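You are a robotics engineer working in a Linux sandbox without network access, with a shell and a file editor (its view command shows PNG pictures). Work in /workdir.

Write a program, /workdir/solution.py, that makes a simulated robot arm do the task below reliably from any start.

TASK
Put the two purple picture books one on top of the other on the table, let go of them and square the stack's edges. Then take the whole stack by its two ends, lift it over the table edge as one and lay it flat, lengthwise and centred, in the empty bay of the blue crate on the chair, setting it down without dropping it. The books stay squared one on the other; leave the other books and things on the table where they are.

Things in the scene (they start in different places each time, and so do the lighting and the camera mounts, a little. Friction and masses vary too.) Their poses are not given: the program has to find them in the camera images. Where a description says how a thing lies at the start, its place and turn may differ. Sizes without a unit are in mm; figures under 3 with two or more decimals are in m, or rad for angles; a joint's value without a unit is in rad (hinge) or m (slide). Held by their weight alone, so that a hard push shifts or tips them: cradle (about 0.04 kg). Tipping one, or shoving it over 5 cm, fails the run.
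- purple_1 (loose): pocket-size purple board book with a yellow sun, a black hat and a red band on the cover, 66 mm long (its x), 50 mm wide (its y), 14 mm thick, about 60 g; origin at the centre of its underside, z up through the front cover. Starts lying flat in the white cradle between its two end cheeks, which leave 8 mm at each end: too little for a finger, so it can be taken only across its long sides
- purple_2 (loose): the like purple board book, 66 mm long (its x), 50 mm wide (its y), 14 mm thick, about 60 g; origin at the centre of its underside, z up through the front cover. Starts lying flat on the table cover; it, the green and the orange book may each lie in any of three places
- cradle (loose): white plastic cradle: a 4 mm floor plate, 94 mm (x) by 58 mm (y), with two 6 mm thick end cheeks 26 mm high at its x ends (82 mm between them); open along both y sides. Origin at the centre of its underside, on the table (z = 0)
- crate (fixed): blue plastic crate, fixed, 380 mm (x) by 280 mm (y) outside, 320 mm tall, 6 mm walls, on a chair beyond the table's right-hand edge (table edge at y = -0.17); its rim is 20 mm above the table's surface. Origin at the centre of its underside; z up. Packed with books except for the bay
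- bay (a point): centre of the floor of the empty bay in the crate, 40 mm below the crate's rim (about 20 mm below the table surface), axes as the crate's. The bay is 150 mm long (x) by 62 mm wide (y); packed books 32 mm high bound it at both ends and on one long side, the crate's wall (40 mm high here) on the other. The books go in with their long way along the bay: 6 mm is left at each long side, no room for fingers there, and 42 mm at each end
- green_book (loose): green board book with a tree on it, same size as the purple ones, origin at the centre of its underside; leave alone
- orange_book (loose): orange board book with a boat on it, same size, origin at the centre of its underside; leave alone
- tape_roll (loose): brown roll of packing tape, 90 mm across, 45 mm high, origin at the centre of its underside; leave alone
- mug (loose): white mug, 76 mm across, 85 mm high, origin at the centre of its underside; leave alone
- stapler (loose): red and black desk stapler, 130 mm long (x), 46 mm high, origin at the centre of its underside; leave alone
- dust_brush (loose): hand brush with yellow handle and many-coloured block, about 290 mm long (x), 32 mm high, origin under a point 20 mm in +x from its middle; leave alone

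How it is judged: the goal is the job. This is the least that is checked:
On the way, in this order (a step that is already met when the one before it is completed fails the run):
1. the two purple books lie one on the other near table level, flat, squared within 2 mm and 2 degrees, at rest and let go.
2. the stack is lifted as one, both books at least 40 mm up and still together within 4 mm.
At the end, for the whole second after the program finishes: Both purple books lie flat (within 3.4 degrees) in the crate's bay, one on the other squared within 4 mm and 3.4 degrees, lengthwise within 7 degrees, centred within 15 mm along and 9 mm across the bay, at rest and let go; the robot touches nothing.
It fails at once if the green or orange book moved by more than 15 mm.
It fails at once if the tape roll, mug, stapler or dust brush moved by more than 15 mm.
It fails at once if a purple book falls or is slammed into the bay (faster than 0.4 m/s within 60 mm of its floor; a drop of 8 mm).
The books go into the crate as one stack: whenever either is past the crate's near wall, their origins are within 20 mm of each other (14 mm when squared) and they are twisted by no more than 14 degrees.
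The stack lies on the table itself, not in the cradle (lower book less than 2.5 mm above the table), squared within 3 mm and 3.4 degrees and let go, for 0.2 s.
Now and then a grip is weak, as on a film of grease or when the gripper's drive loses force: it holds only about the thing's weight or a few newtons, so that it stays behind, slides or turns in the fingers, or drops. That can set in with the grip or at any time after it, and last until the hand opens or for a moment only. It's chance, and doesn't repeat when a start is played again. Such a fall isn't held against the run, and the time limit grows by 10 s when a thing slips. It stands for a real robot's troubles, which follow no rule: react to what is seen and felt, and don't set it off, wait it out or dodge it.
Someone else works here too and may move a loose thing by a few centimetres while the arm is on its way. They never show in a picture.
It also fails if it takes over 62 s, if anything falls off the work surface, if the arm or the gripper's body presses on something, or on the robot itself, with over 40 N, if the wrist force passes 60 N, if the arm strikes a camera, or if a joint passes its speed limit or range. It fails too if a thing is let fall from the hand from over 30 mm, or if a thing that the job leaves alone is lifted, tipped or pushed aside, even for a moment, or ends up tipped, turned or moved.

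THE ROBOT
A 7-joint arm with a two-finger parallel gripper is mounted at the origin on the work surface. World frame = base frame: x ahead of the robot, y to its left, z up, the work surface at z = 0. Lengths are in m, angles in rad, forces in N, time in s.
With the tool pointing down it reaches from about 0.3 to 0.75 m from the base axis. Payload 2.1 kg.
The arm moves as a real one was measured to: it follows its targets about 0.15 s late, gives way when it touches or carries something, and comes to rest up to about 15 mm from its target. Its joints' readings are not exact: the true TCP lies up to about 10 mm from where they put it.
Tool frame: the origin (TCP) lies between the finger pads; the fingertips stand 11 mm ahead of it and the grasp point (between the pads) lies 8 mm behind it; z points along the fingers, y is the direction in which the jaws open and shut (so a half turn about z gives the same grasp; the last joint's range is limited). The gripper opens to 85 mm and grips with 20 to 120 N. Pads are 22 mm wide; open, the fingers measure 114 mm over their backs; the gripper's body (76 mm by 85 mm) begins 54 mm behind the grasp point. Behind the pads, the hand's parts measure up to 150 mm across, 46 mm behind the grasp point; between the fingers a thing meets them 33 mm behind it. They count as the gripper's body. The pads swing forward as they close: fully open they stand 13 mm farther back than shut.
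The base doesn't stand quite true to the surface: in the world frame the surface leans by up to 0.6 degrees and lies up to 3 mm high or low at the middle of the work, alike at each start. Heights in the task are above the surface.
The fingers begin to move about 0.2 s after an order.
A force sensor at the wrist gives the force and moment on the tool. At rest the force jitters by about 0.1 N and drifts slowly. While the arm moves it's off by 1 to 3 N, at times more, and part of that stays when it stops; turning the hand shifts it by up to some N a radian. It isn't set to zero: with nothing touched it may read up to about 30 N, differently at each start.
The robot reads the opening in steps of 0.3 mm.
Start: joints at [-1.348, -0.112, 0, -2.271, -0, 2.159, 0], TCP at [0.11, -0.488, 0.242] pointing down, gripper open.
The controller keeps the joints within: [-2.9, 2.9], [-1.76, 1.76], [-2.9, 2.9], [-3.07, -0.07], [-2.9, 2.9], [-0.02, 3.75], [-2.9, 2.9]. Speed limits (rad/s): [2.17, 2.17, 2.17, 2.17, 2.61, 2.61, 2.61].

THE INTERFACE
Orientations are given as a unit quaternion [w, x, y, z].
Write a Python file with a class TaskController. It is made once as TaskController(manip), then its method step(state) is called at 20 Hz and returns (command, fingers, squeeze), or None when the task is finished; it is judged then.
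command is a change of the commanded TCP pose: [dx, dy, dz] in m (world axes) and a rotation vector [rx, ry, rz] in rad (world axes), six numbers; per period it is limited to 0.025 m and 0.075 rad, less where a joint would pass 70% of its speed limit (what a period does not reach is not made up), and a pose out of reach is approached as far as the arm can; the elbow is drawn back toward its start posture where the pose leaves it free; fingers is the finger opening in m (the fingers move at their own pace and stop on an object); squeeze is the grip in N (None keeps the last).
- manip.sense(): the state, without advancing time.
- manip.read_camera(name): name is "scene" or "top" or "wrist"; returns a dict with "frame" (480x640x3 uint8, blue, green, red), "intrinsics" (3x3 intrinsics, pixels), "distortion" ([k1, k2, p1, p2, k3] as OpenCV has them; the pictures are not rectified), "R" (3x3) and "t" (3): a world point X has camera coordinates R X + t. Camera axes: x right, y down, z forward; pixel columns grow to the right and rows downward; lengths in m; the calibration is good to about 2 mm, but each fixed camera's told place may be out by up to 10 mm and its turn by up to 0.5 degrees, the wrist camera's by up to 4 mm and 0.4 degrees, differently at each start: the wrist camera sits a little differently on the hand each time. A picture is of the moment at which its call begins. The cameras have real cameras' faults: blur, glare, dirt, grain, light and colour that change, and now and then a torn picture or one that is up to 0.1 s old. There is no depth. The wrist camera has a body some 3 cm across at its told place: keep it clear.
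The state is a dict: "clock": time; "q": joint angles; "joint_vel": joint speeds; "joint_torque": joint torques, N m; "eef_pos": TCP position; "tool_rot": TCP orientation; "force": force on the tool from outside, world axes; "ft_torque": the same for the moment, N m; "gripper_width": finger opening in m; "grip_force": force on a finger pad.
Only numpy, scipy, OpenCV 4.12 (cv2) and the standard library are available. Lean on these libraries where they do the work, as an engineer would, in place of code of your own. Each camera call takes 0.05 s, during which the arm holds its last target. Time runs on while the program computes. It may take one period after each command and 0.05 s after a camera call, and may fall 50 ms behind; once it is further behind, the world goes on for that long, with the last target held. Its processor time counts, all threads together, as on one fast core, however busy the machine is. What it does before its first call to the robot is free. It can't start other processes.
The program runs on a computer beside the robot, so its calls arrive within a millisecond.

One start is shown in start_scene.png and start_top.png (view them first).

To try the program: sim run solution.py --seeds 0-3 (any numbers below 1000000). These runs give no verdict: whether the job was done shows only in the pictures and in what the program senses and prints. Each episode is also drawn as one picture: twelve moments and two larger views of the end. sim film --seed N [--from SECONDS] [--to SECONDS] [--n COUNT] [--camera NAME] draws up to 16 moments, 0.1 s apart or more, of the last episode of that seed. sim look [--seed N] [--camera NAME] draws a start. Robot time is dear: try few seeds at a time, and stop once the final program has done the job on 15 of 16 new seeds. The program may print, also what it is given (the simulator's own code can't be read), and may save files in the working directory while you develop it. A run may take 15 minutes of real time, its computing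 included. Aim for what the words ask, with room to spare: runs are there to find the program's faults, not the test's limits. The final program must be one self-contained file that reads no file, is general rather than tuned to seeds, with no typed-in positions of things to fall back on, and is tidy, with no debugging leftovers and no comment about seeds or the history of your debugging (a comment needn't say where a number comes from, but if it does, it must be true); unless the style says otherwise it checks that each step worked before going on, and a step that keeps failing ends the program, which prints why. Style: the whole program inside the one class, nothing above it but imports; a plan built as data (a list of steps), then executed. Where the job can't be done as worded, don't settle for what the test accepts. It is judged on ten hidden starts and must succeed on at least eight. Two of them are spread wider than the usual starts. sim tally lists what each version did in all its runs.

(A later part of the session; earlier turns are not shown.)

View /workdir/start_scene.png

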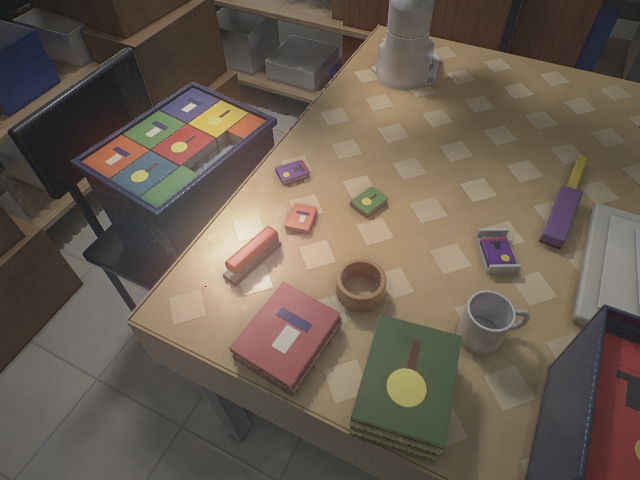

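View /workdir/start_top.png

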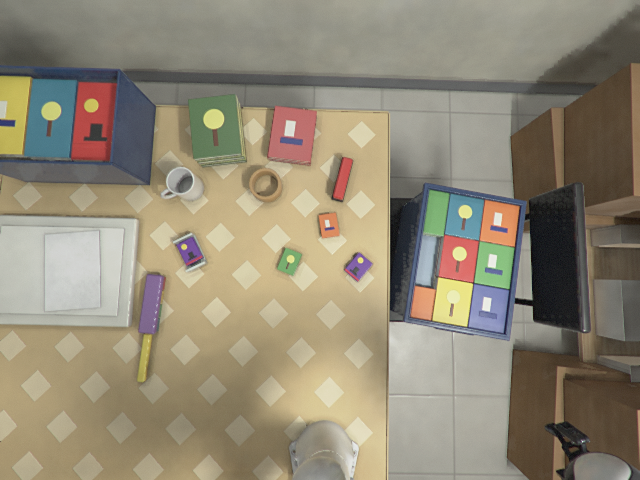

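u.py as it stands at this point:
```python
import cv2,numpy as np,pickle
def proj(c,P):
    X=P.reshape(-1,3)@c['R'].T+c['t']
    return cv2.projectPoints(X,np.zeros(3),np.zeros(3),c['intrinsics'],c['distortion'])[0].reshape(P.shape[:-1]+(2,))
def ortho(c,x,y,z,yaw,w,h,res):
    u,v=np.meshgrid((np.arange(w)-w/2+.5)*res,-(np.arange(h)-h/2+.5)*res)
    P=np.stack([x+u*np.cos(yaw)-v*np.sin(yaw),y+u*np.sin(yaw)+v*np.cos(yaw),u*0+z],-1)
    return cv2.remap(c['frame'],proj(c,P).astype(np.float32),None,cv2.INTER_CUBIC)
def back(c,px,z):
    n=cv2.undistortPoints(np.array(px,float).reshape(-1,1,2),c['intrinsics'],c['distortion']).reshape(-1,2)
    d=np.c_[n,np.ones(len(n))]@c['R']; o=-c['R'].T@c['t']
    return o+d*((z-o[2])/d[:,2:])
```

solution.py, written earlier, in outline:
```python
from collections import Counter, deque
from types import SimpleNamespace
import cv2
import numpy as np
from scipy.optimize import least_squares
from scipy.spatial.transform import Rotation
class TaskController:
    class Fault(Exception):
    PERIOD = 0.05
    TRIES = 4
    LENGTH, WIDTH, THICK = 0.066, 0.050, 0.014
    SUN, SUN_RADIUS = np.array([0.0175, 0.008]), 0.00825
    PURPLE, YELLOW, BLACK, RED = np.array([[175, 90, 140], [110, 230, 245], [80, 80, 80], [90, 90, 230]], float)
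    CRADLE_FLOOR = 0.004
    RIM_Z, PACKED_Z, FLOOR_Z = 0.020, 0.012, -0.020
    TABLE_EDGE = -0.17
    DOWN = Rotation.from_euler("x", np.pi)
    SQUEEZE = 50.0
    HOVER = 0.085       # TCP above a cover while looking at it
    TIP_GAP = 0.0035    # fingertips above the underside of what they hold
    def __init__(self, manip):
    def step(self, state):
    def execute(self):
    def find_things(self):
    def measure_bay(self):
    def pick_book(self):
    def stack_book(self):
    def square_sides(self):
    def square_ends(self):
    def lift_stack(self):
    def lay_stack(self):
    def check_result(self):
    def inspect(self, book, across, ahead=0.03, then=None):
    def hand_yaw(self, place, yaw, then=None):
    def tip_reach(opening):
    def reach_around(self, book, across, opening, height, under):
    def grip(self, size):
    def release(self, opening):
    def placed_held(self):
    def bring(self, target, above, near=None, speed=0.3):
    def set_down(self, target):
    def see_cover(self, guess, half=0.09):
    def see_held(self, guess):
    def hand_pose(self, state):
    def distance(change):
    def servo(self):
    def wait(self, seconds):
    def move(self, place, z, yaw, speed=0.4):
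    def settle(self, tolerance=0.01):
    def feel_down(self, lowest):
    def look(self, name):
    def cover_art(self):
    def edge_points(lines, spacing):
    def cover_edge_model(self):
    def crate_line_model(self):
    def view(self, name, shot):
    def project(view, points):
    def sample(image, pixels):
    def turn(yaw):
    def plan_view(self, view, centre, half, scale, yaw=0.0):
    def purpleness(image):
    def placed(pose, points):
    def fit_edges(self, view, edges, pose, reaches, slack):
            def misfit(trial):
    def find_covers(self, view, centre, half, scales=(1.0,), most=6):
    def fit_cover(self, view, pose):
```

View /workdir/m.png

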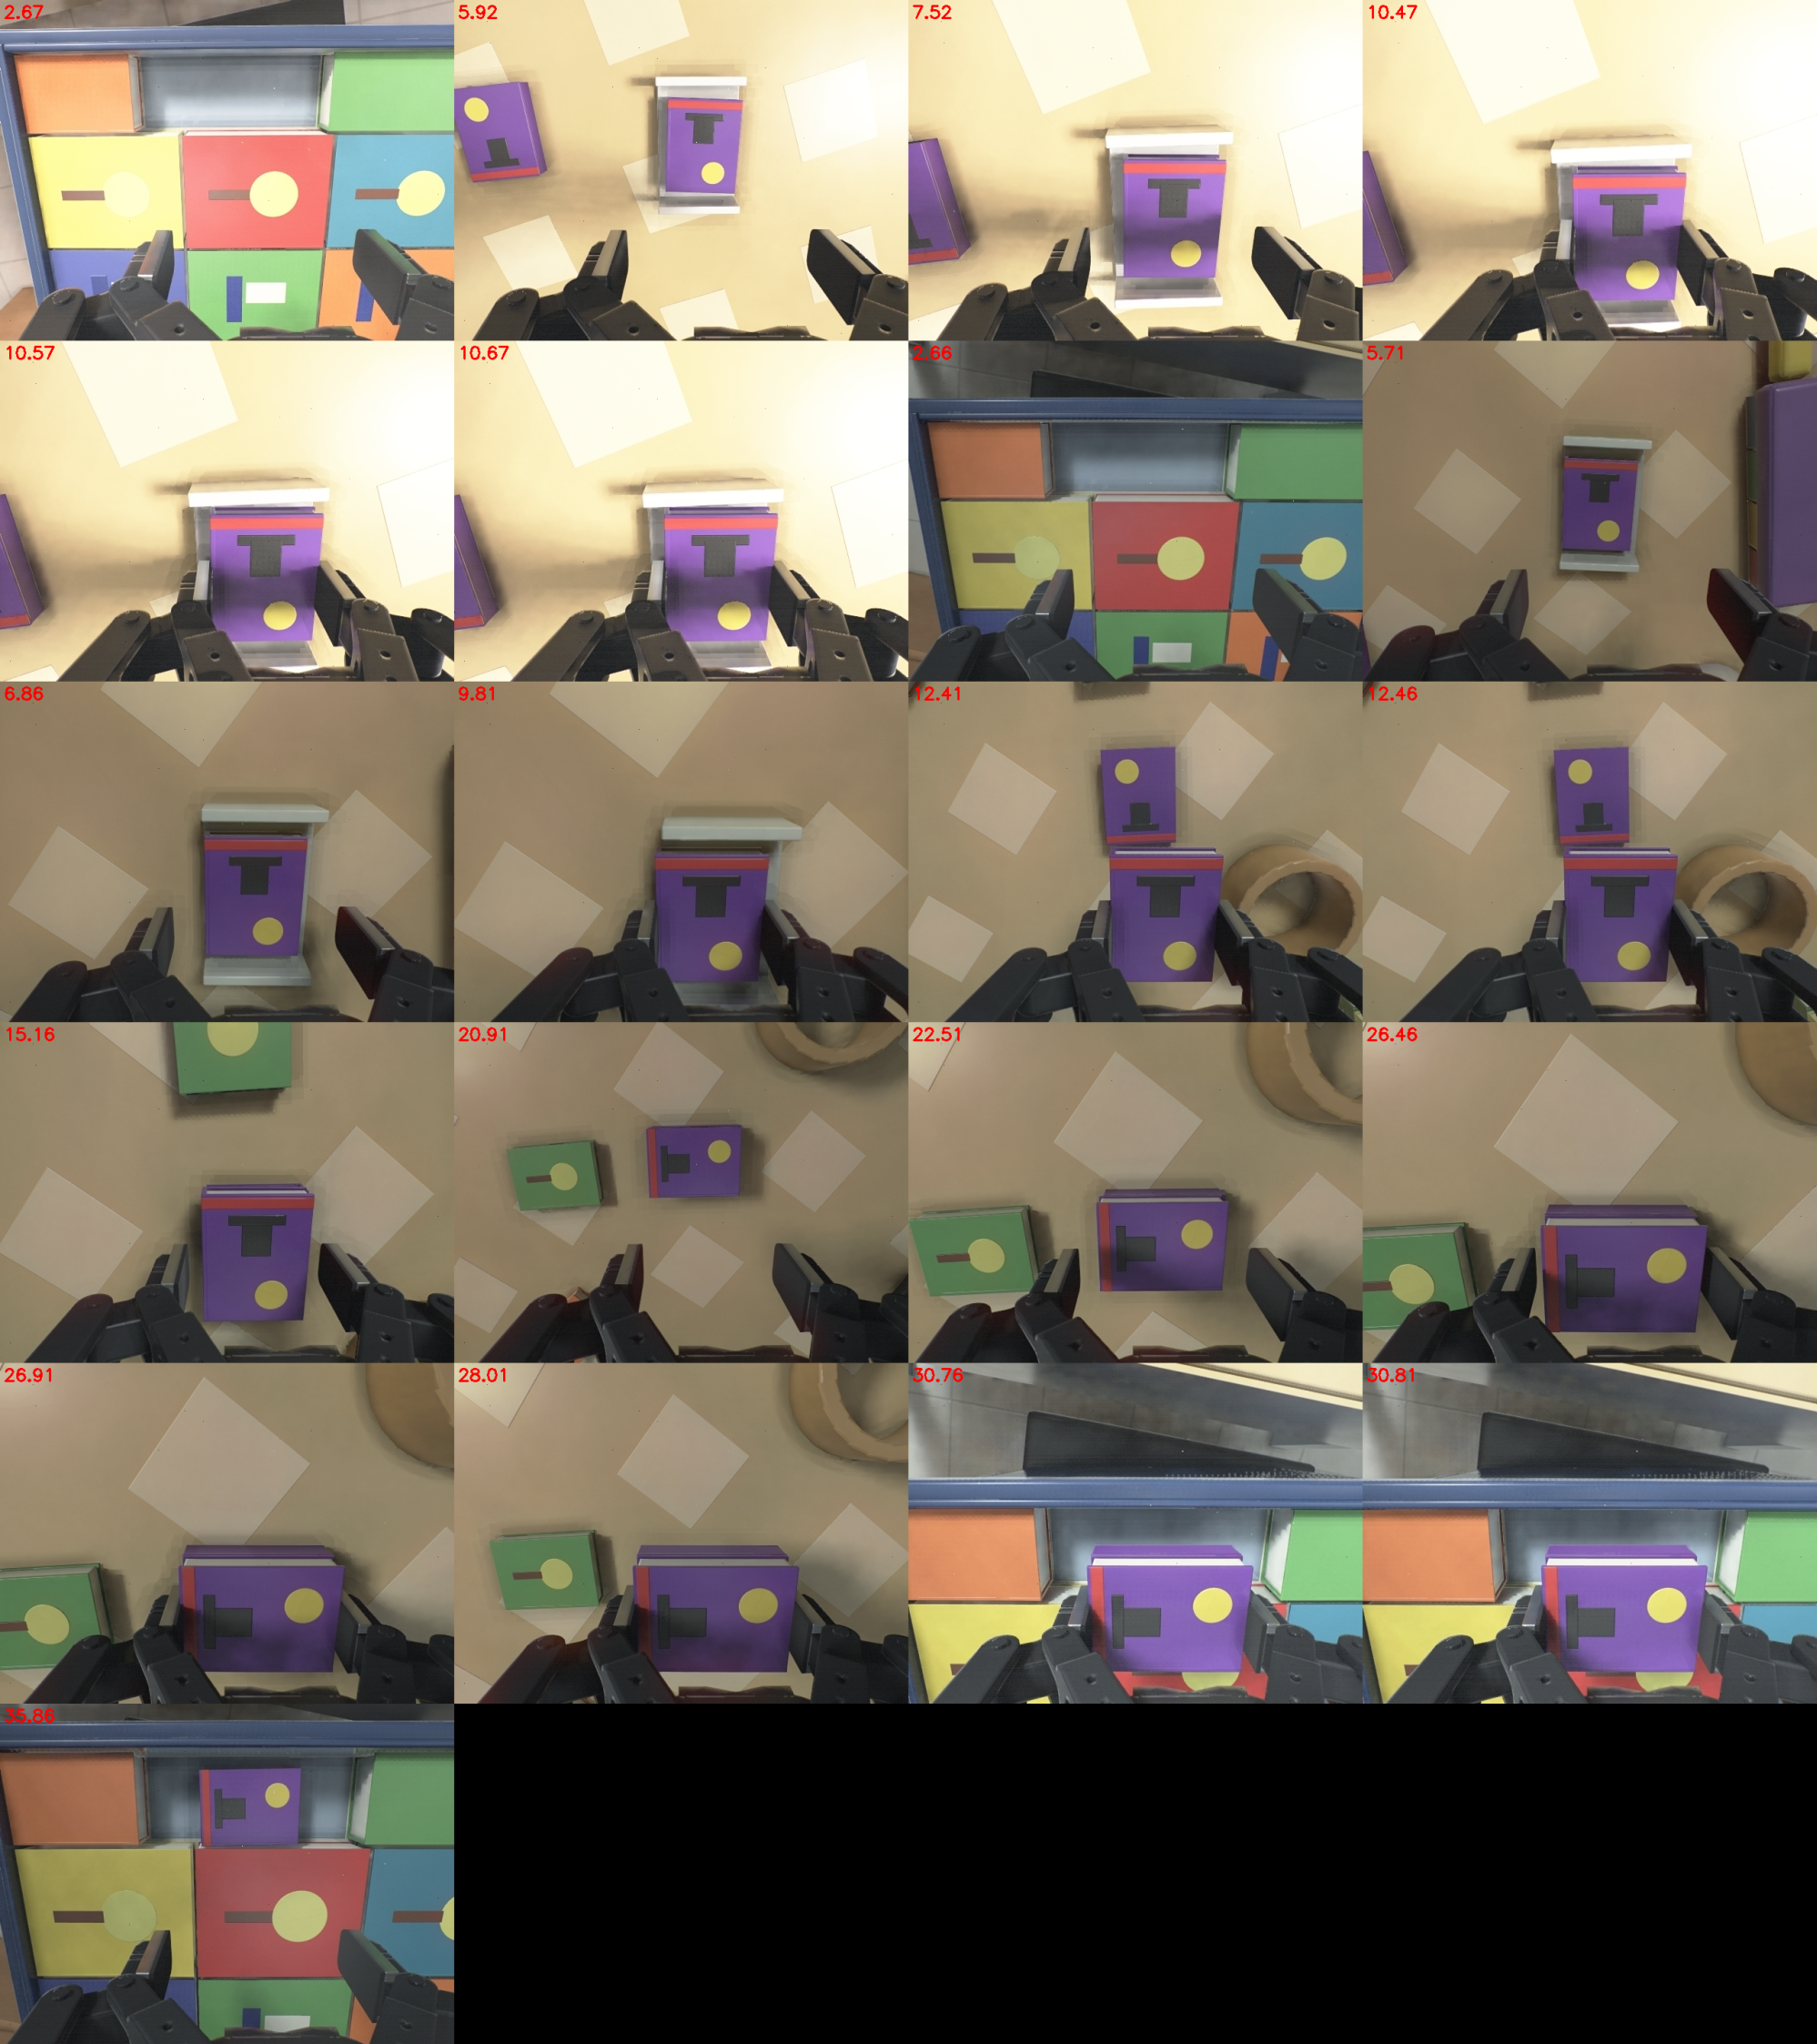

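```bash
cd /workdir; cat > sid.py <<'E'
import pickle,numpy as np,glob,sys
from scipy.spatial.transform import Rotation as Ro
from scipy.optimize import least_squares
np.set_printoptions(precision=3,suppress=True,linewidth=200)
DH=[(0,.333,0),(0,0,-1),(0,.316,1),(.0825,0,1),(-.0825,.384,-1),(0,0,1),(.088,0,1)]
def jac(q,p):
    R=np.eye(3);o=np.zeros(3);J=[]
    for (a,d,al),t in zip(DH,q):
        o=o+R[:,0]*a; R=R@Ro.from_euler('XZ',[al*np.pi/2,t]).as_matrix(); o=o+R[:,2]*d
        J.append(np.r_[np.cross(R[:,2],p-o),R[:,2]])
    return np.array(J).T,R.T@(p-o)
def load(f):
    L,P=pickle.load(open(f,'rb'))
    t=np.array([l[0]['clock'] for l in L]);pose=np.array([l[1] for l in L]);sent=np.array([l[2]+l[3] for l in L])
    J=np.array([jac(l[0]['q'],l[0]['eef_pos'])[0] for l in L]);qd=np.array([l[0]['joint_vel'] for l in L])
    return t,pose[:,[0,1,2,5,4,3]],sent[:,[0,1,2,5,4,3]],J,qd,L
if __name__=='__main__':
  for f in sorted(glob.glob('d/r*')):
    t,pose,sent,J,qd,L=load(f); print(jac(L[5][0]['q'],L[5][0]['eef_pos'])[1])
    qdd=np.gradient(qd,t,axis=0)
    Kq=np.array([40,30,50,25,35,25,10.]);Kqd=np.array([4,6,5,5,3,2,1.]);Kx=np.array([750,750,750,15,15,15.]);Kxd=np.array([37,37,37,2,2,2.])
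    W=np.array([1,1,1,.2,.2,.2])*1000
    mv=np.abs(qd).max(1)>.02
    def res(x,free):
        d=x[0]; s=np.array([np.interp(t-d,t,sent[:,k]) for k in range(6)]).T
        g=np.exp(x[23:27]) if free else np.ones(4)
        Kp=np.einsum('nki,k,nkj->nij',J,Kx*np.repeat(g[:2],3),J)+np.diag(Kq);Kd=np.einsum('nki,k,nkj->nij',J,Kxd*np.repeat(g[2:],3),J)+np.diag(Kqd)
        tau=np.einsum('nij,nj->ni',Kd,qd)+x[1:8]*np.tanh(qd/x[22])+x[8:15]*qdd+x[15:22]
        e=np.einsum('nij,nj->ni',J,np.linalg.solve(Kp,tau[...,None])[...,0])
        return np.r_[((s-pose-e)*W)[mv].ravel(),x[15:22],x[23:]]
    for free in (0,1):
        x0=np.r_[.05,np.ones(7)*.5,np.ones(7)*.3,np.zeros(7),.01,np.zeros(4)]
        r=least_squares(res,x0,args=(free,),loss='soft_l1');x=r.x
        print('delay',x[0],'fric',x[1:8],'M',x[8:15],'c',x[15:22],x[22],np.exp(x[23:]));print('  med',np.median(np.abs(r.fun[:-11].reshape(-1,6)),0),r.fun[:-11].reshape(-1,6).std(0))
E
python3 sid.py
cat > t2.py <<'E'
from u import *; import glob
from solution import TaskController as T
np.set_printoptions(precision=4,suppress=True,linewidth=200)
L,P=pickle.load(open(sorted(glob.glob('d/r*'))[1],'rb')); W=[c for n,s,c in P if n=='wrist']
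out=[]
for c in (W[0],W[-2],W[-1]):
    row=[]
    for z in (.0217,.0297):
        im=ortho(c,.4921,-.2927,z,.1723,1000,600,.00025); im=cv2.convertScaleAbs(im,alpha=1.4)
        for x in range(0,1000,20): cv2.line(im,(x,295 if x%100 else 285),(x,305),(0,0,0),1)
        for y in range(0,600,20): cv2.line(im,(495 if y%100 else 485,y),(505,y),(0,0,0),1)
        row.append(im)
    out.append(np.hstack(row))
cv2.imwrite('m.png',np.vstack(out))
E
python3 t2.py
```

View /workdir/m.png

```text
[ 0.    -0.     0.269]
delay 0.12137396620545575 fric [-1.063  1.294  0.203  0.873  0.916  1.101  0.383] M [ 1.28   1.087  3.275  0.688  0.031 -0.104  0.052] c [ 3.501 -0.828 -1.859  1.248  0.609  0.438 -0.065] 0.00563837132394404 [1. 1. 1. 1.]
  med [2.029 1.15  0.861 0.886 1.481 0.766] [2.673 1.937 2.056 1.995 2.085 1.441]
delay 0.1260528411691686 fric [0.413 0.655 0.915 0.79  0.949 0.994 0.424] M [ 0.927  0.659  0.848  0.4   -0.057  0.037  0.029] c [ 1.691 -0.412 -0.976  0.668  0.477  0.204 -0.052] 0.005175032487567252 [0.479 1.161 0.215 1.037]
  med [1.656 1.189 1.284 0.743 1.104 0.665] [2.532 1.693 2.195 1.439 1.705 1.378]
[ 0.    -0.     0.269]
delay 0.11673869449111438 fric [0.78  1.486 1.226 0.605 0.932 1.318 0.444] M [ 1.758  1.598  3.616  0.567 -0.256  0.068  0.043] c [ 1.287 -1.1   -0.293  1.174  0.712  0.348 -0.1  ] 0.0074583301310998645 [1. 1. 1. 1.]
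  med [2.304 1.411 1.403 0.942 1.199 0.686] [3.057 2.094 2.375 1.514 2.083 1.182]
delay 0.12913369365095717 fric [0.874 0.506 0.992 0.581 0.76  0.948 0.266] M [ 0.973  0.764  0.635  0.366 -0.043  0.073  0.026] c [ 0.678 -0.357 -0.403  0.361  0.489  0.042 -0.084] 0.007232750914061848 [0.285 0.363 0.003 0.346]
  med [1.613 1.045 1.431 0.778 0.828 0.659] [2.334 1.773 2.374 1.345 1.713 1.219]
```

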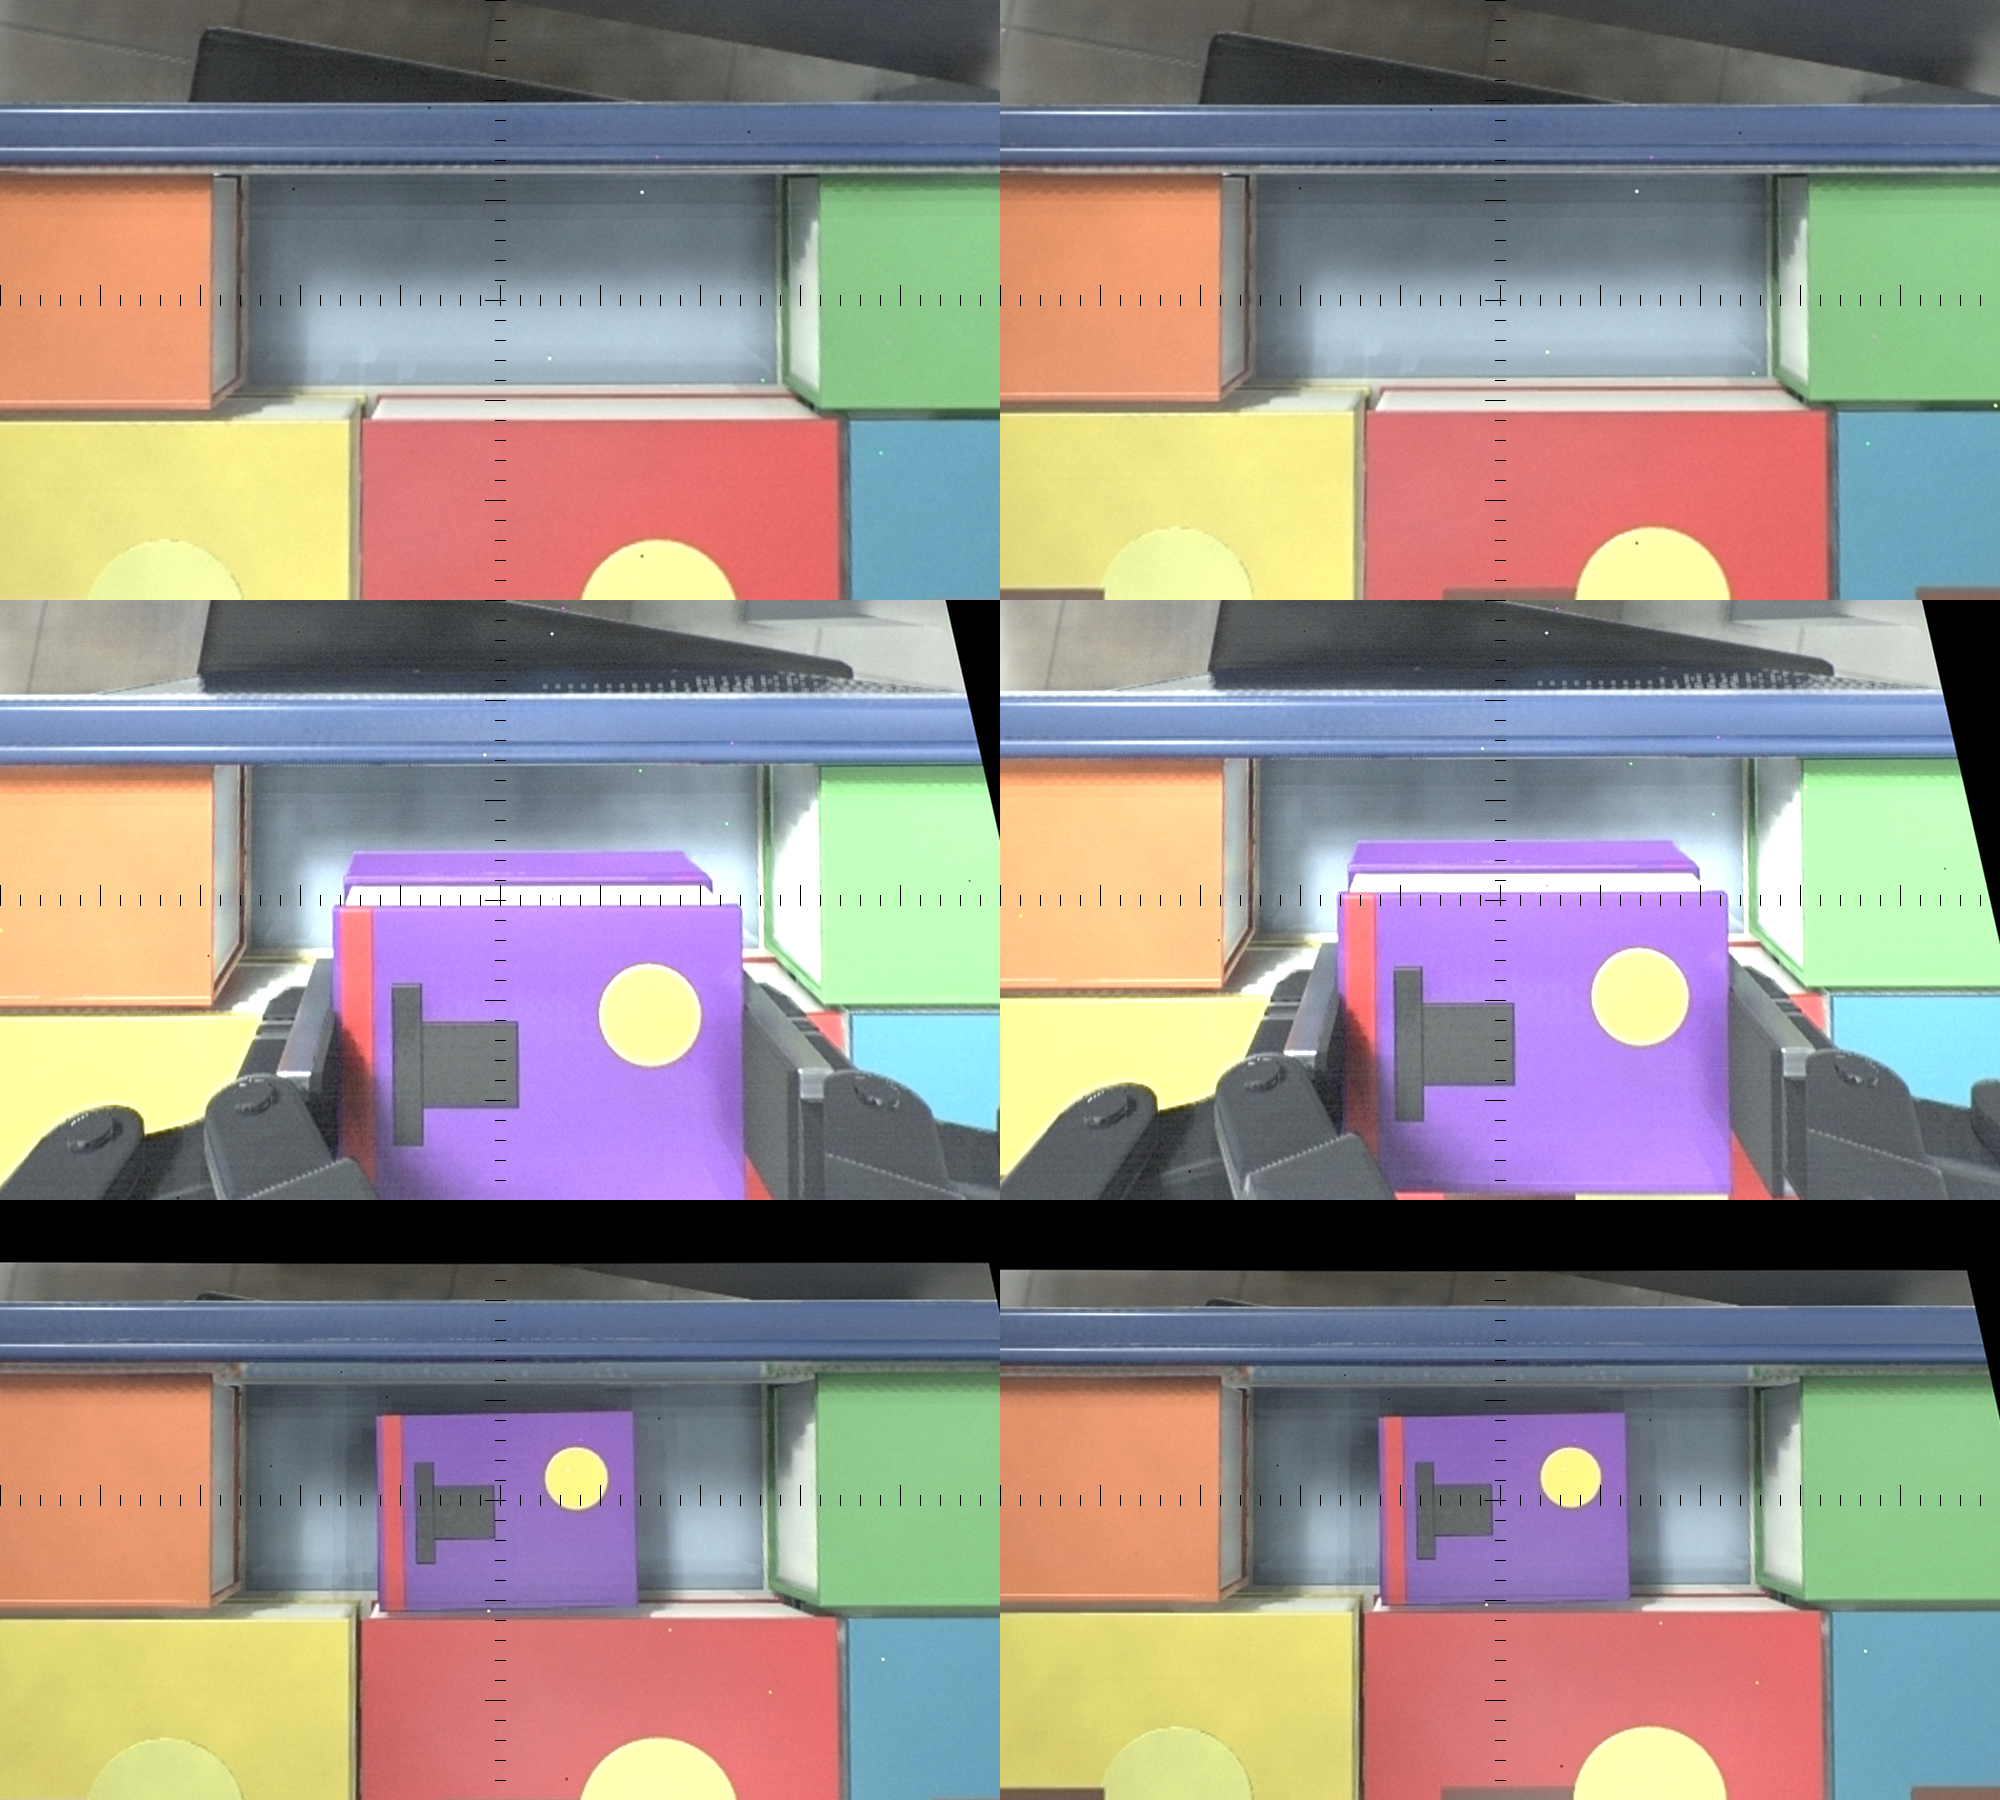

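```bash
cd /workdir; cat > sid2.py <<'E'
from sid import *
import cv2
f=sorted(glob.glob('d/r*'))[1]
t,pose,sent,J,qd,L=load(f); q=np.array([l[0]['q'] for l in L])
s=np.array([np.interp(t-.13,t,sent[:,k]) for k in range(6)]).T
e=np.array([np.linalg.pinv(j)@d for j,d in zip(J,s-pose)])
im=np.full((1400,1900,3),255,np.uint8)
for k in range(7):
    cv2.line(im,(0,100+200*k),(1900,100+200*k),(0,0,0))
    for y,c in((np.clip(e[:,k]*3000,-99,99),(0,0,255)),(np.tanh(qd[:,k]/.1)*80,(255,0,0))):
        cv2.polylines(im,[np.c_[t*52,100+200*k-y].astype(np.int32)],False,c,1,cv2.LINE_AA)
cv2.imwrite('m.png',im)
for i in np.nonzero((t>7.9)&(t<9.4)|(t>13.6)&(t<14.8))[0]: print('%.2f'%t[i],np.round(e[i]*1000,1),np.round(qd[i]*1000),np.round((q[i]-q[i-1])*20000))
E
python3 sid2.py
```

View /workdir/m.png

```text
7.91 [ -3.7  30.1   6.3  28.1   2.9  16.3 -13.9] [ 47.  82. -44.  63.  37.  13. -57.] [ 48.  82. -45.  66.  38.  10. -54.]
7.96 [ -3.8  29.7   6.4  27.4   2.6  16.7 -14.2] [ 46.  83. -44.  59.  36.  16. -61.] [ 44.  82. -44.  60.  38.  13. -58.]
8.01 [ -3.8  28.9   6.3  26.5   2.4  17.1 -14. ] [ 44.  80. -43.  51.  35.  19. -62.] [ 44.  83. -43.  55.  36.  18. -61.]
8.06 [ -3.4  29.4   5.8  25.9   1.9  17.7 -13.3] [ 29.  -6. -30.   4.  54. 117. -81.] [ 38.  52. -36.  42.  44.  17. -67.]
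8.11 [ -2.8  31.3   5.2  25.6   1.4  18.7 -12.3] [ 38.  30. -38.  26.  47. -14. -49.] [ 36.  18. -35.  29.  41.  15. -64.]
8.16 [ -3.4  27.3   5.9  24.5   2.1  15.4 -13.1] [ 34.  -9. -32.  10.  42. -38. -35.] [ 36.   4. -34.  12.  40.  -0. -41.]
8.21 [ -4.8  16.4   7.8  21.8   4.2   6.4 -14.5] [ 32.  -1. -33.  17.  42.   3. -53.] [ 33.  -0. -32.  13.  42.  -0. -45.]
8.26 [ -5.5   8.2   8.9  18.7   5.5  -0.6 -14.7] [ 29.  -1. -25.  44.  51.   2. -60.] [ 31.   0. -28.  32.  45.  -0. -58.]
8.31 [ -6.1  -0.9   9.7  14.    6.7  -8.2 -14.7] [ 23.  -0. -15.  68.  56.   2. -61.] [ 26.  -0. -21.  58.  53.   1. -62.]
8.36 [ -6.1  -7.5   9.8   9.1   6.9 -13.9 -14.2] [ 21. -11. -14.  69.  57.   1. -58.] [ 22.  -4. -14.  72.  57.   0. -59.]
8.41 [ -5.6  -9.7   9.2   5.3   6.5 -16.7 -13. ] [ 23. -27. -18.  42.  53.   1. -52.] [ 21. -19. -16.  58.  56.   0. -56.]
8.46 [ -5.  -10.3   8.5   2.9   5.9 -18.6 -12. ] [ 29. -38. -24.   8.  50.   1. -43.] [ 25. -33. -22.  26.  52.  -0. -47.]
8.51 [ -4.6 -12.    8.2   0.7   5.7 -21.9 -11.4] [ 34. -36. -30.  -0.  42.  -0. -35.] [ 30. -38. -27.   1.  44.  -0. -39.]
8.56 [ -4.5 -14.8   8.1  -2.    5.9 -26.  -11. ] [ 37. -33. -35.  -0.  37.  -2. -28.] [ 35. -34. -33.   0.  39.  -0. -32.]
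8.61 [ -4.6 -18.1   8.2  -5.    6.1 -30.2 -10.7] [ 41. -32. -37.   2.  35. -30. -24.] [ 38. -30. -36.   0.  36. -10. -26.]
8.66 [ -4.7 -20.7   8.2  -7.7   6.3 -32.4 -10.6] [ 41. -39. -36.  -5.  33. -64. -22.] [ 41. -35. -36.  -2.  34. -48. -23.]
8.71 [ -4.8 -22.2   8.3  -9.6   6.5 -32.9 -10.6] [ 41. -48. -37. -19.  32. -77. -20.] [ 41. -44. -37. -12.  34. -72. -21.]
8.76 [ -4.9 -22.7   8.4 -10.6   6.7 -32.4 -10.7] [ 40. -59. -37. -32.  34. -81. -18.] [ 41. -53. -37. -25.  33. -81. -18.]
8.81 [ -5.  -22.7   8.4 -11.    6.9 -31.6 -10.9] [ 40. -62. -38. -41.  33. -74. -15.] [ 41. -61. -37. -37.  33. -78. -17.]
8.86 [ -5.2 -22.3   8.4 -11.    7.1 -30.5 -11.1] [ 40. -63. -34. -46.  34. -64. -18.] [ 40. -63. -36. -44.  34. -70. -17.]
8.91 [ -5.3 -21.6   8.5 -10.7   7.3 -29.5 -11.4] [ 39. -61. -36. -47.  32. -53. -18.] [ 38. -63. -36. -47.  32. -60. -16.]
8.96 [ -5.4 -20.6   8.6 -10.    7.4 -28.6 -11.7] [ 37. -57. -34. -47.  32. -42. -17.] [ 38. -60. -35. -48.  33. -49. -18.]
9.01 [ -5.5 -19.5   8.6  -9.    7.6 -27.8 -11.9] [ 35. -51. -34. -42.  33. -32. -18.] [ 35. -54. -34. -45.  32. -38. -18.]
9.06 [ -5.6 -18.3   8.7  -8.    7.7 -27.1 -12.1] [ 33. -43. -33. -37.  32. -24. -19.] [ 34. -46. -33. -40.  32. -28. -19.]
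9.11 [ -5.6 -17.3   8.7  -6.9   7.8 -26.6 -12.3] [ 31. -32. -32. -30.  32. -15. -21.] [ 33. -36. -33. -33.  32. -19. -21.]
9.16 [ -5.6 -16.4   8.8  -6.    7.9 -26.4 -12.4] [ 32. -22. -30. -22.  31.  -8. -22.] [ 32. -27. -31. -26.  32. -11. -20.]
9.21 [ -5.6 -15.7   8.8  -5.2   7.9 -26.3 -12.5] [ 31. -13. -29. -15.  30.  -4. -20.] [ 30. -17. -31. -18.  30.  -6. -21.]
9.26 [ -5.6 -15.3   8.8  -4.6   7.9 -26.3 -12.6] [ 30.  -5. -30.  -7.  30.  -1. -22.] [ 31.  -8. -29. -11.  30.  -2. -19.]
9.31 [ -5.5 -15.1   8.9  -4.2   7.9 -26.4 -12.5] [ 30.  -0. -29.  -2.  28.   0. -21.] [ 29.  -3. -29.  -5.  29.   0. -21.]
9.36 [ -5.6 -15.    8.8  -3.9   7.9 -26.5 -12.6] [ 30.   1. -28.   0.  29.   1. -20.] [ 30.   0. -28.  -2.  29.   0. -20.]
13.61 [-10.7 -24.5  12.9 -32.   15.1  30.1 -23.2] [ -0. -58.   6. -90.  -1.  50.   1.] [ -1. -59.   3. -84.  -0.  52.  -0.]
13.66 [-10.2 -23.7  12.3 -30.9  14.2  29.6 -22.4] [ -1. -54.   8. -94.   0.  50.   1.] [ -0. -57.   6. -92.   1.  51.  -0.]
13.71 [ -9.7 -22.6  11.6 -29.1  13.2  28.9 -21.7] [  0. -46.   6. -88.   1.  51.  -0.] [  0. -50.   7. -91.   0.  51.   0.]
13.76 [ -9.3 -21.5  10.9 -27.   12.3  27.8 -21. ] [  0. -37.   4. -74.   1.  49.  -1.] [  0. -42.   6. -81.  -1.  51.   0.]
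13.81 [ -8.8 -20.5  10.3 -24.8  11.3  26.5 -20.2] [  0. -28.   3. -57.  -0.  43.   1.] [ -0. -32.   4. -67.   0.  45.   0.]
13.86 [ -8.2 -19.5   9.7 -22.9  10.3  25.1 -19.5] [ -1. -22.   2. -41.   0.  35.   1.] [ -0. -25.   2. -48.   0.  38.   0.]
13.91 [ -7.7 -18.8   9.1 -21.5   9.4  24.  -18.7] [  1. -13.   0. -24.   0.  23.  -0.] [ -0. -18.  -1. -32.  -0.  28.  -0.]
13.96 [ -7.1 -18.1   8.5 -20.4   8.4  23.1 -17.9] [  1.  -9.   1. -11.   0.  13.  -1.] [ -0. -12.   1. -18.   0.  17.   0.]
14.01 [ -6.6 -16.9   7.9 -19.6   7.4  23.1 -17.1] [ 0. -5. -0. -3.  0.  7.  1.] [ 1. -6. -0. -7.  1. 10. -1.]
14.06 [ -6.  -14.6   7.4 -18.8   6.6  24.2 -16.4] [-0. -0. -0. -9. -0. 11. -0.] [-1. -0. -0. -4. -0.  9.  1.]
14.11 [ -5.5 -12.2   6.9 -17.6   5.7  25.  -15.7] [ -0.   1.   0. -19.   1.  17.  -0.] [ -0.   0.  -0. -13.   1.  15.  -1.]
14.16 [ -5.   -9.7   6.4 -15.8   4.9  25.8 -15.1] [ -0.  -1.   0. -26.  -0.  23.  -1.] [  1.   0.   1. -23.  -1.  19.   1.]
14.21 [ -4.5  -7.    5.9 -13.7   4.   26.3 -14.4] [  0.  -1.  -1. -33.  -1.  27.   1.] [ -1.   0.   0. -30.   0.  25.   0.]
14.26 [ -4.1  -4.    5.5 -11.    3.3  26.7 -13.8] [ -1.  -1.   1. -34.   0.  32.   1.] [  1.  -1.  -0. -35.  -0.  31.  -0.]
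14.31 [ -3.7  -0.7   5.1  -8.1   2.5  27.  -13.2] [  0.  -0.   0. -36.   0.  35.  -0.] [ -0.  -0.  -1. -35.  -0.  34.  -0.]
14.36 [ -3.3   2.9   4.6  -4.8   1.8  27.4 -12.6] [  0.   2.  -1. -32.  -1.  33.  -1.] [  1.   0.   1. -35.   1.  34.   1.]
14.41 [ -2.9   6.8   4.2  -1.4   1.1  27.7 -12. ] [  1.   1.  -0. -33.   0.  36.   1.] [  0.   0.   0. -33.  -1.  35.  -0.]
14.46 [ -2.5  10.8   3.9   2.    0.4  28.  -11.4] [  2.  10.   1. -21.   1.  36.  -0.] [  0.   4.  -0. -27.  -0.  34.  -0.]
14.51 [ -2.1  14.3   3.6   5.   -0.2  28.3 -10.9] [-2. 32.  0. -6. -1. 39. -1.] [ -0.  20.  -1. -14.   0.  37.   1.]
14.56 [ -1.7  17.1   3.2   7.6  -0.9  28.1 -10.4] [-1. 46.  0.  2. -0. 52. -0.] [ 1. 38. -0.  0.  1. 45. -1.]
14.61 [-1.4 19.1  2.9 10.2 -1.5 27.2 -9.9] [-0. 62. -0.  1.  0. 66. -1.] [-1. 55.  1. -0. -1. 60.  1.]
14.66 [-1.  20.6  2.6 12.9 -2.1 25.7 -9.4] [ 2. 74.  0.  1.  1. 74. -0.] [-0. 68. -0. -0. -0. 70.  1.]
14.71 [-0.8 23.8  2.3 14.8 -2.3 24.8 -8.8] [-0. 14. -0. 20. -7. 38.  0.] [ 0. 29.  0. 13. -7. 55. -0.]
14.76 [-0.5 27.7  2.  17.2 -2.8 25.  -8.4] [-1. -1.  1.  2.  1. 13.  0.] [ 1. 11.  1.  5. -1. 28.  0.]
```

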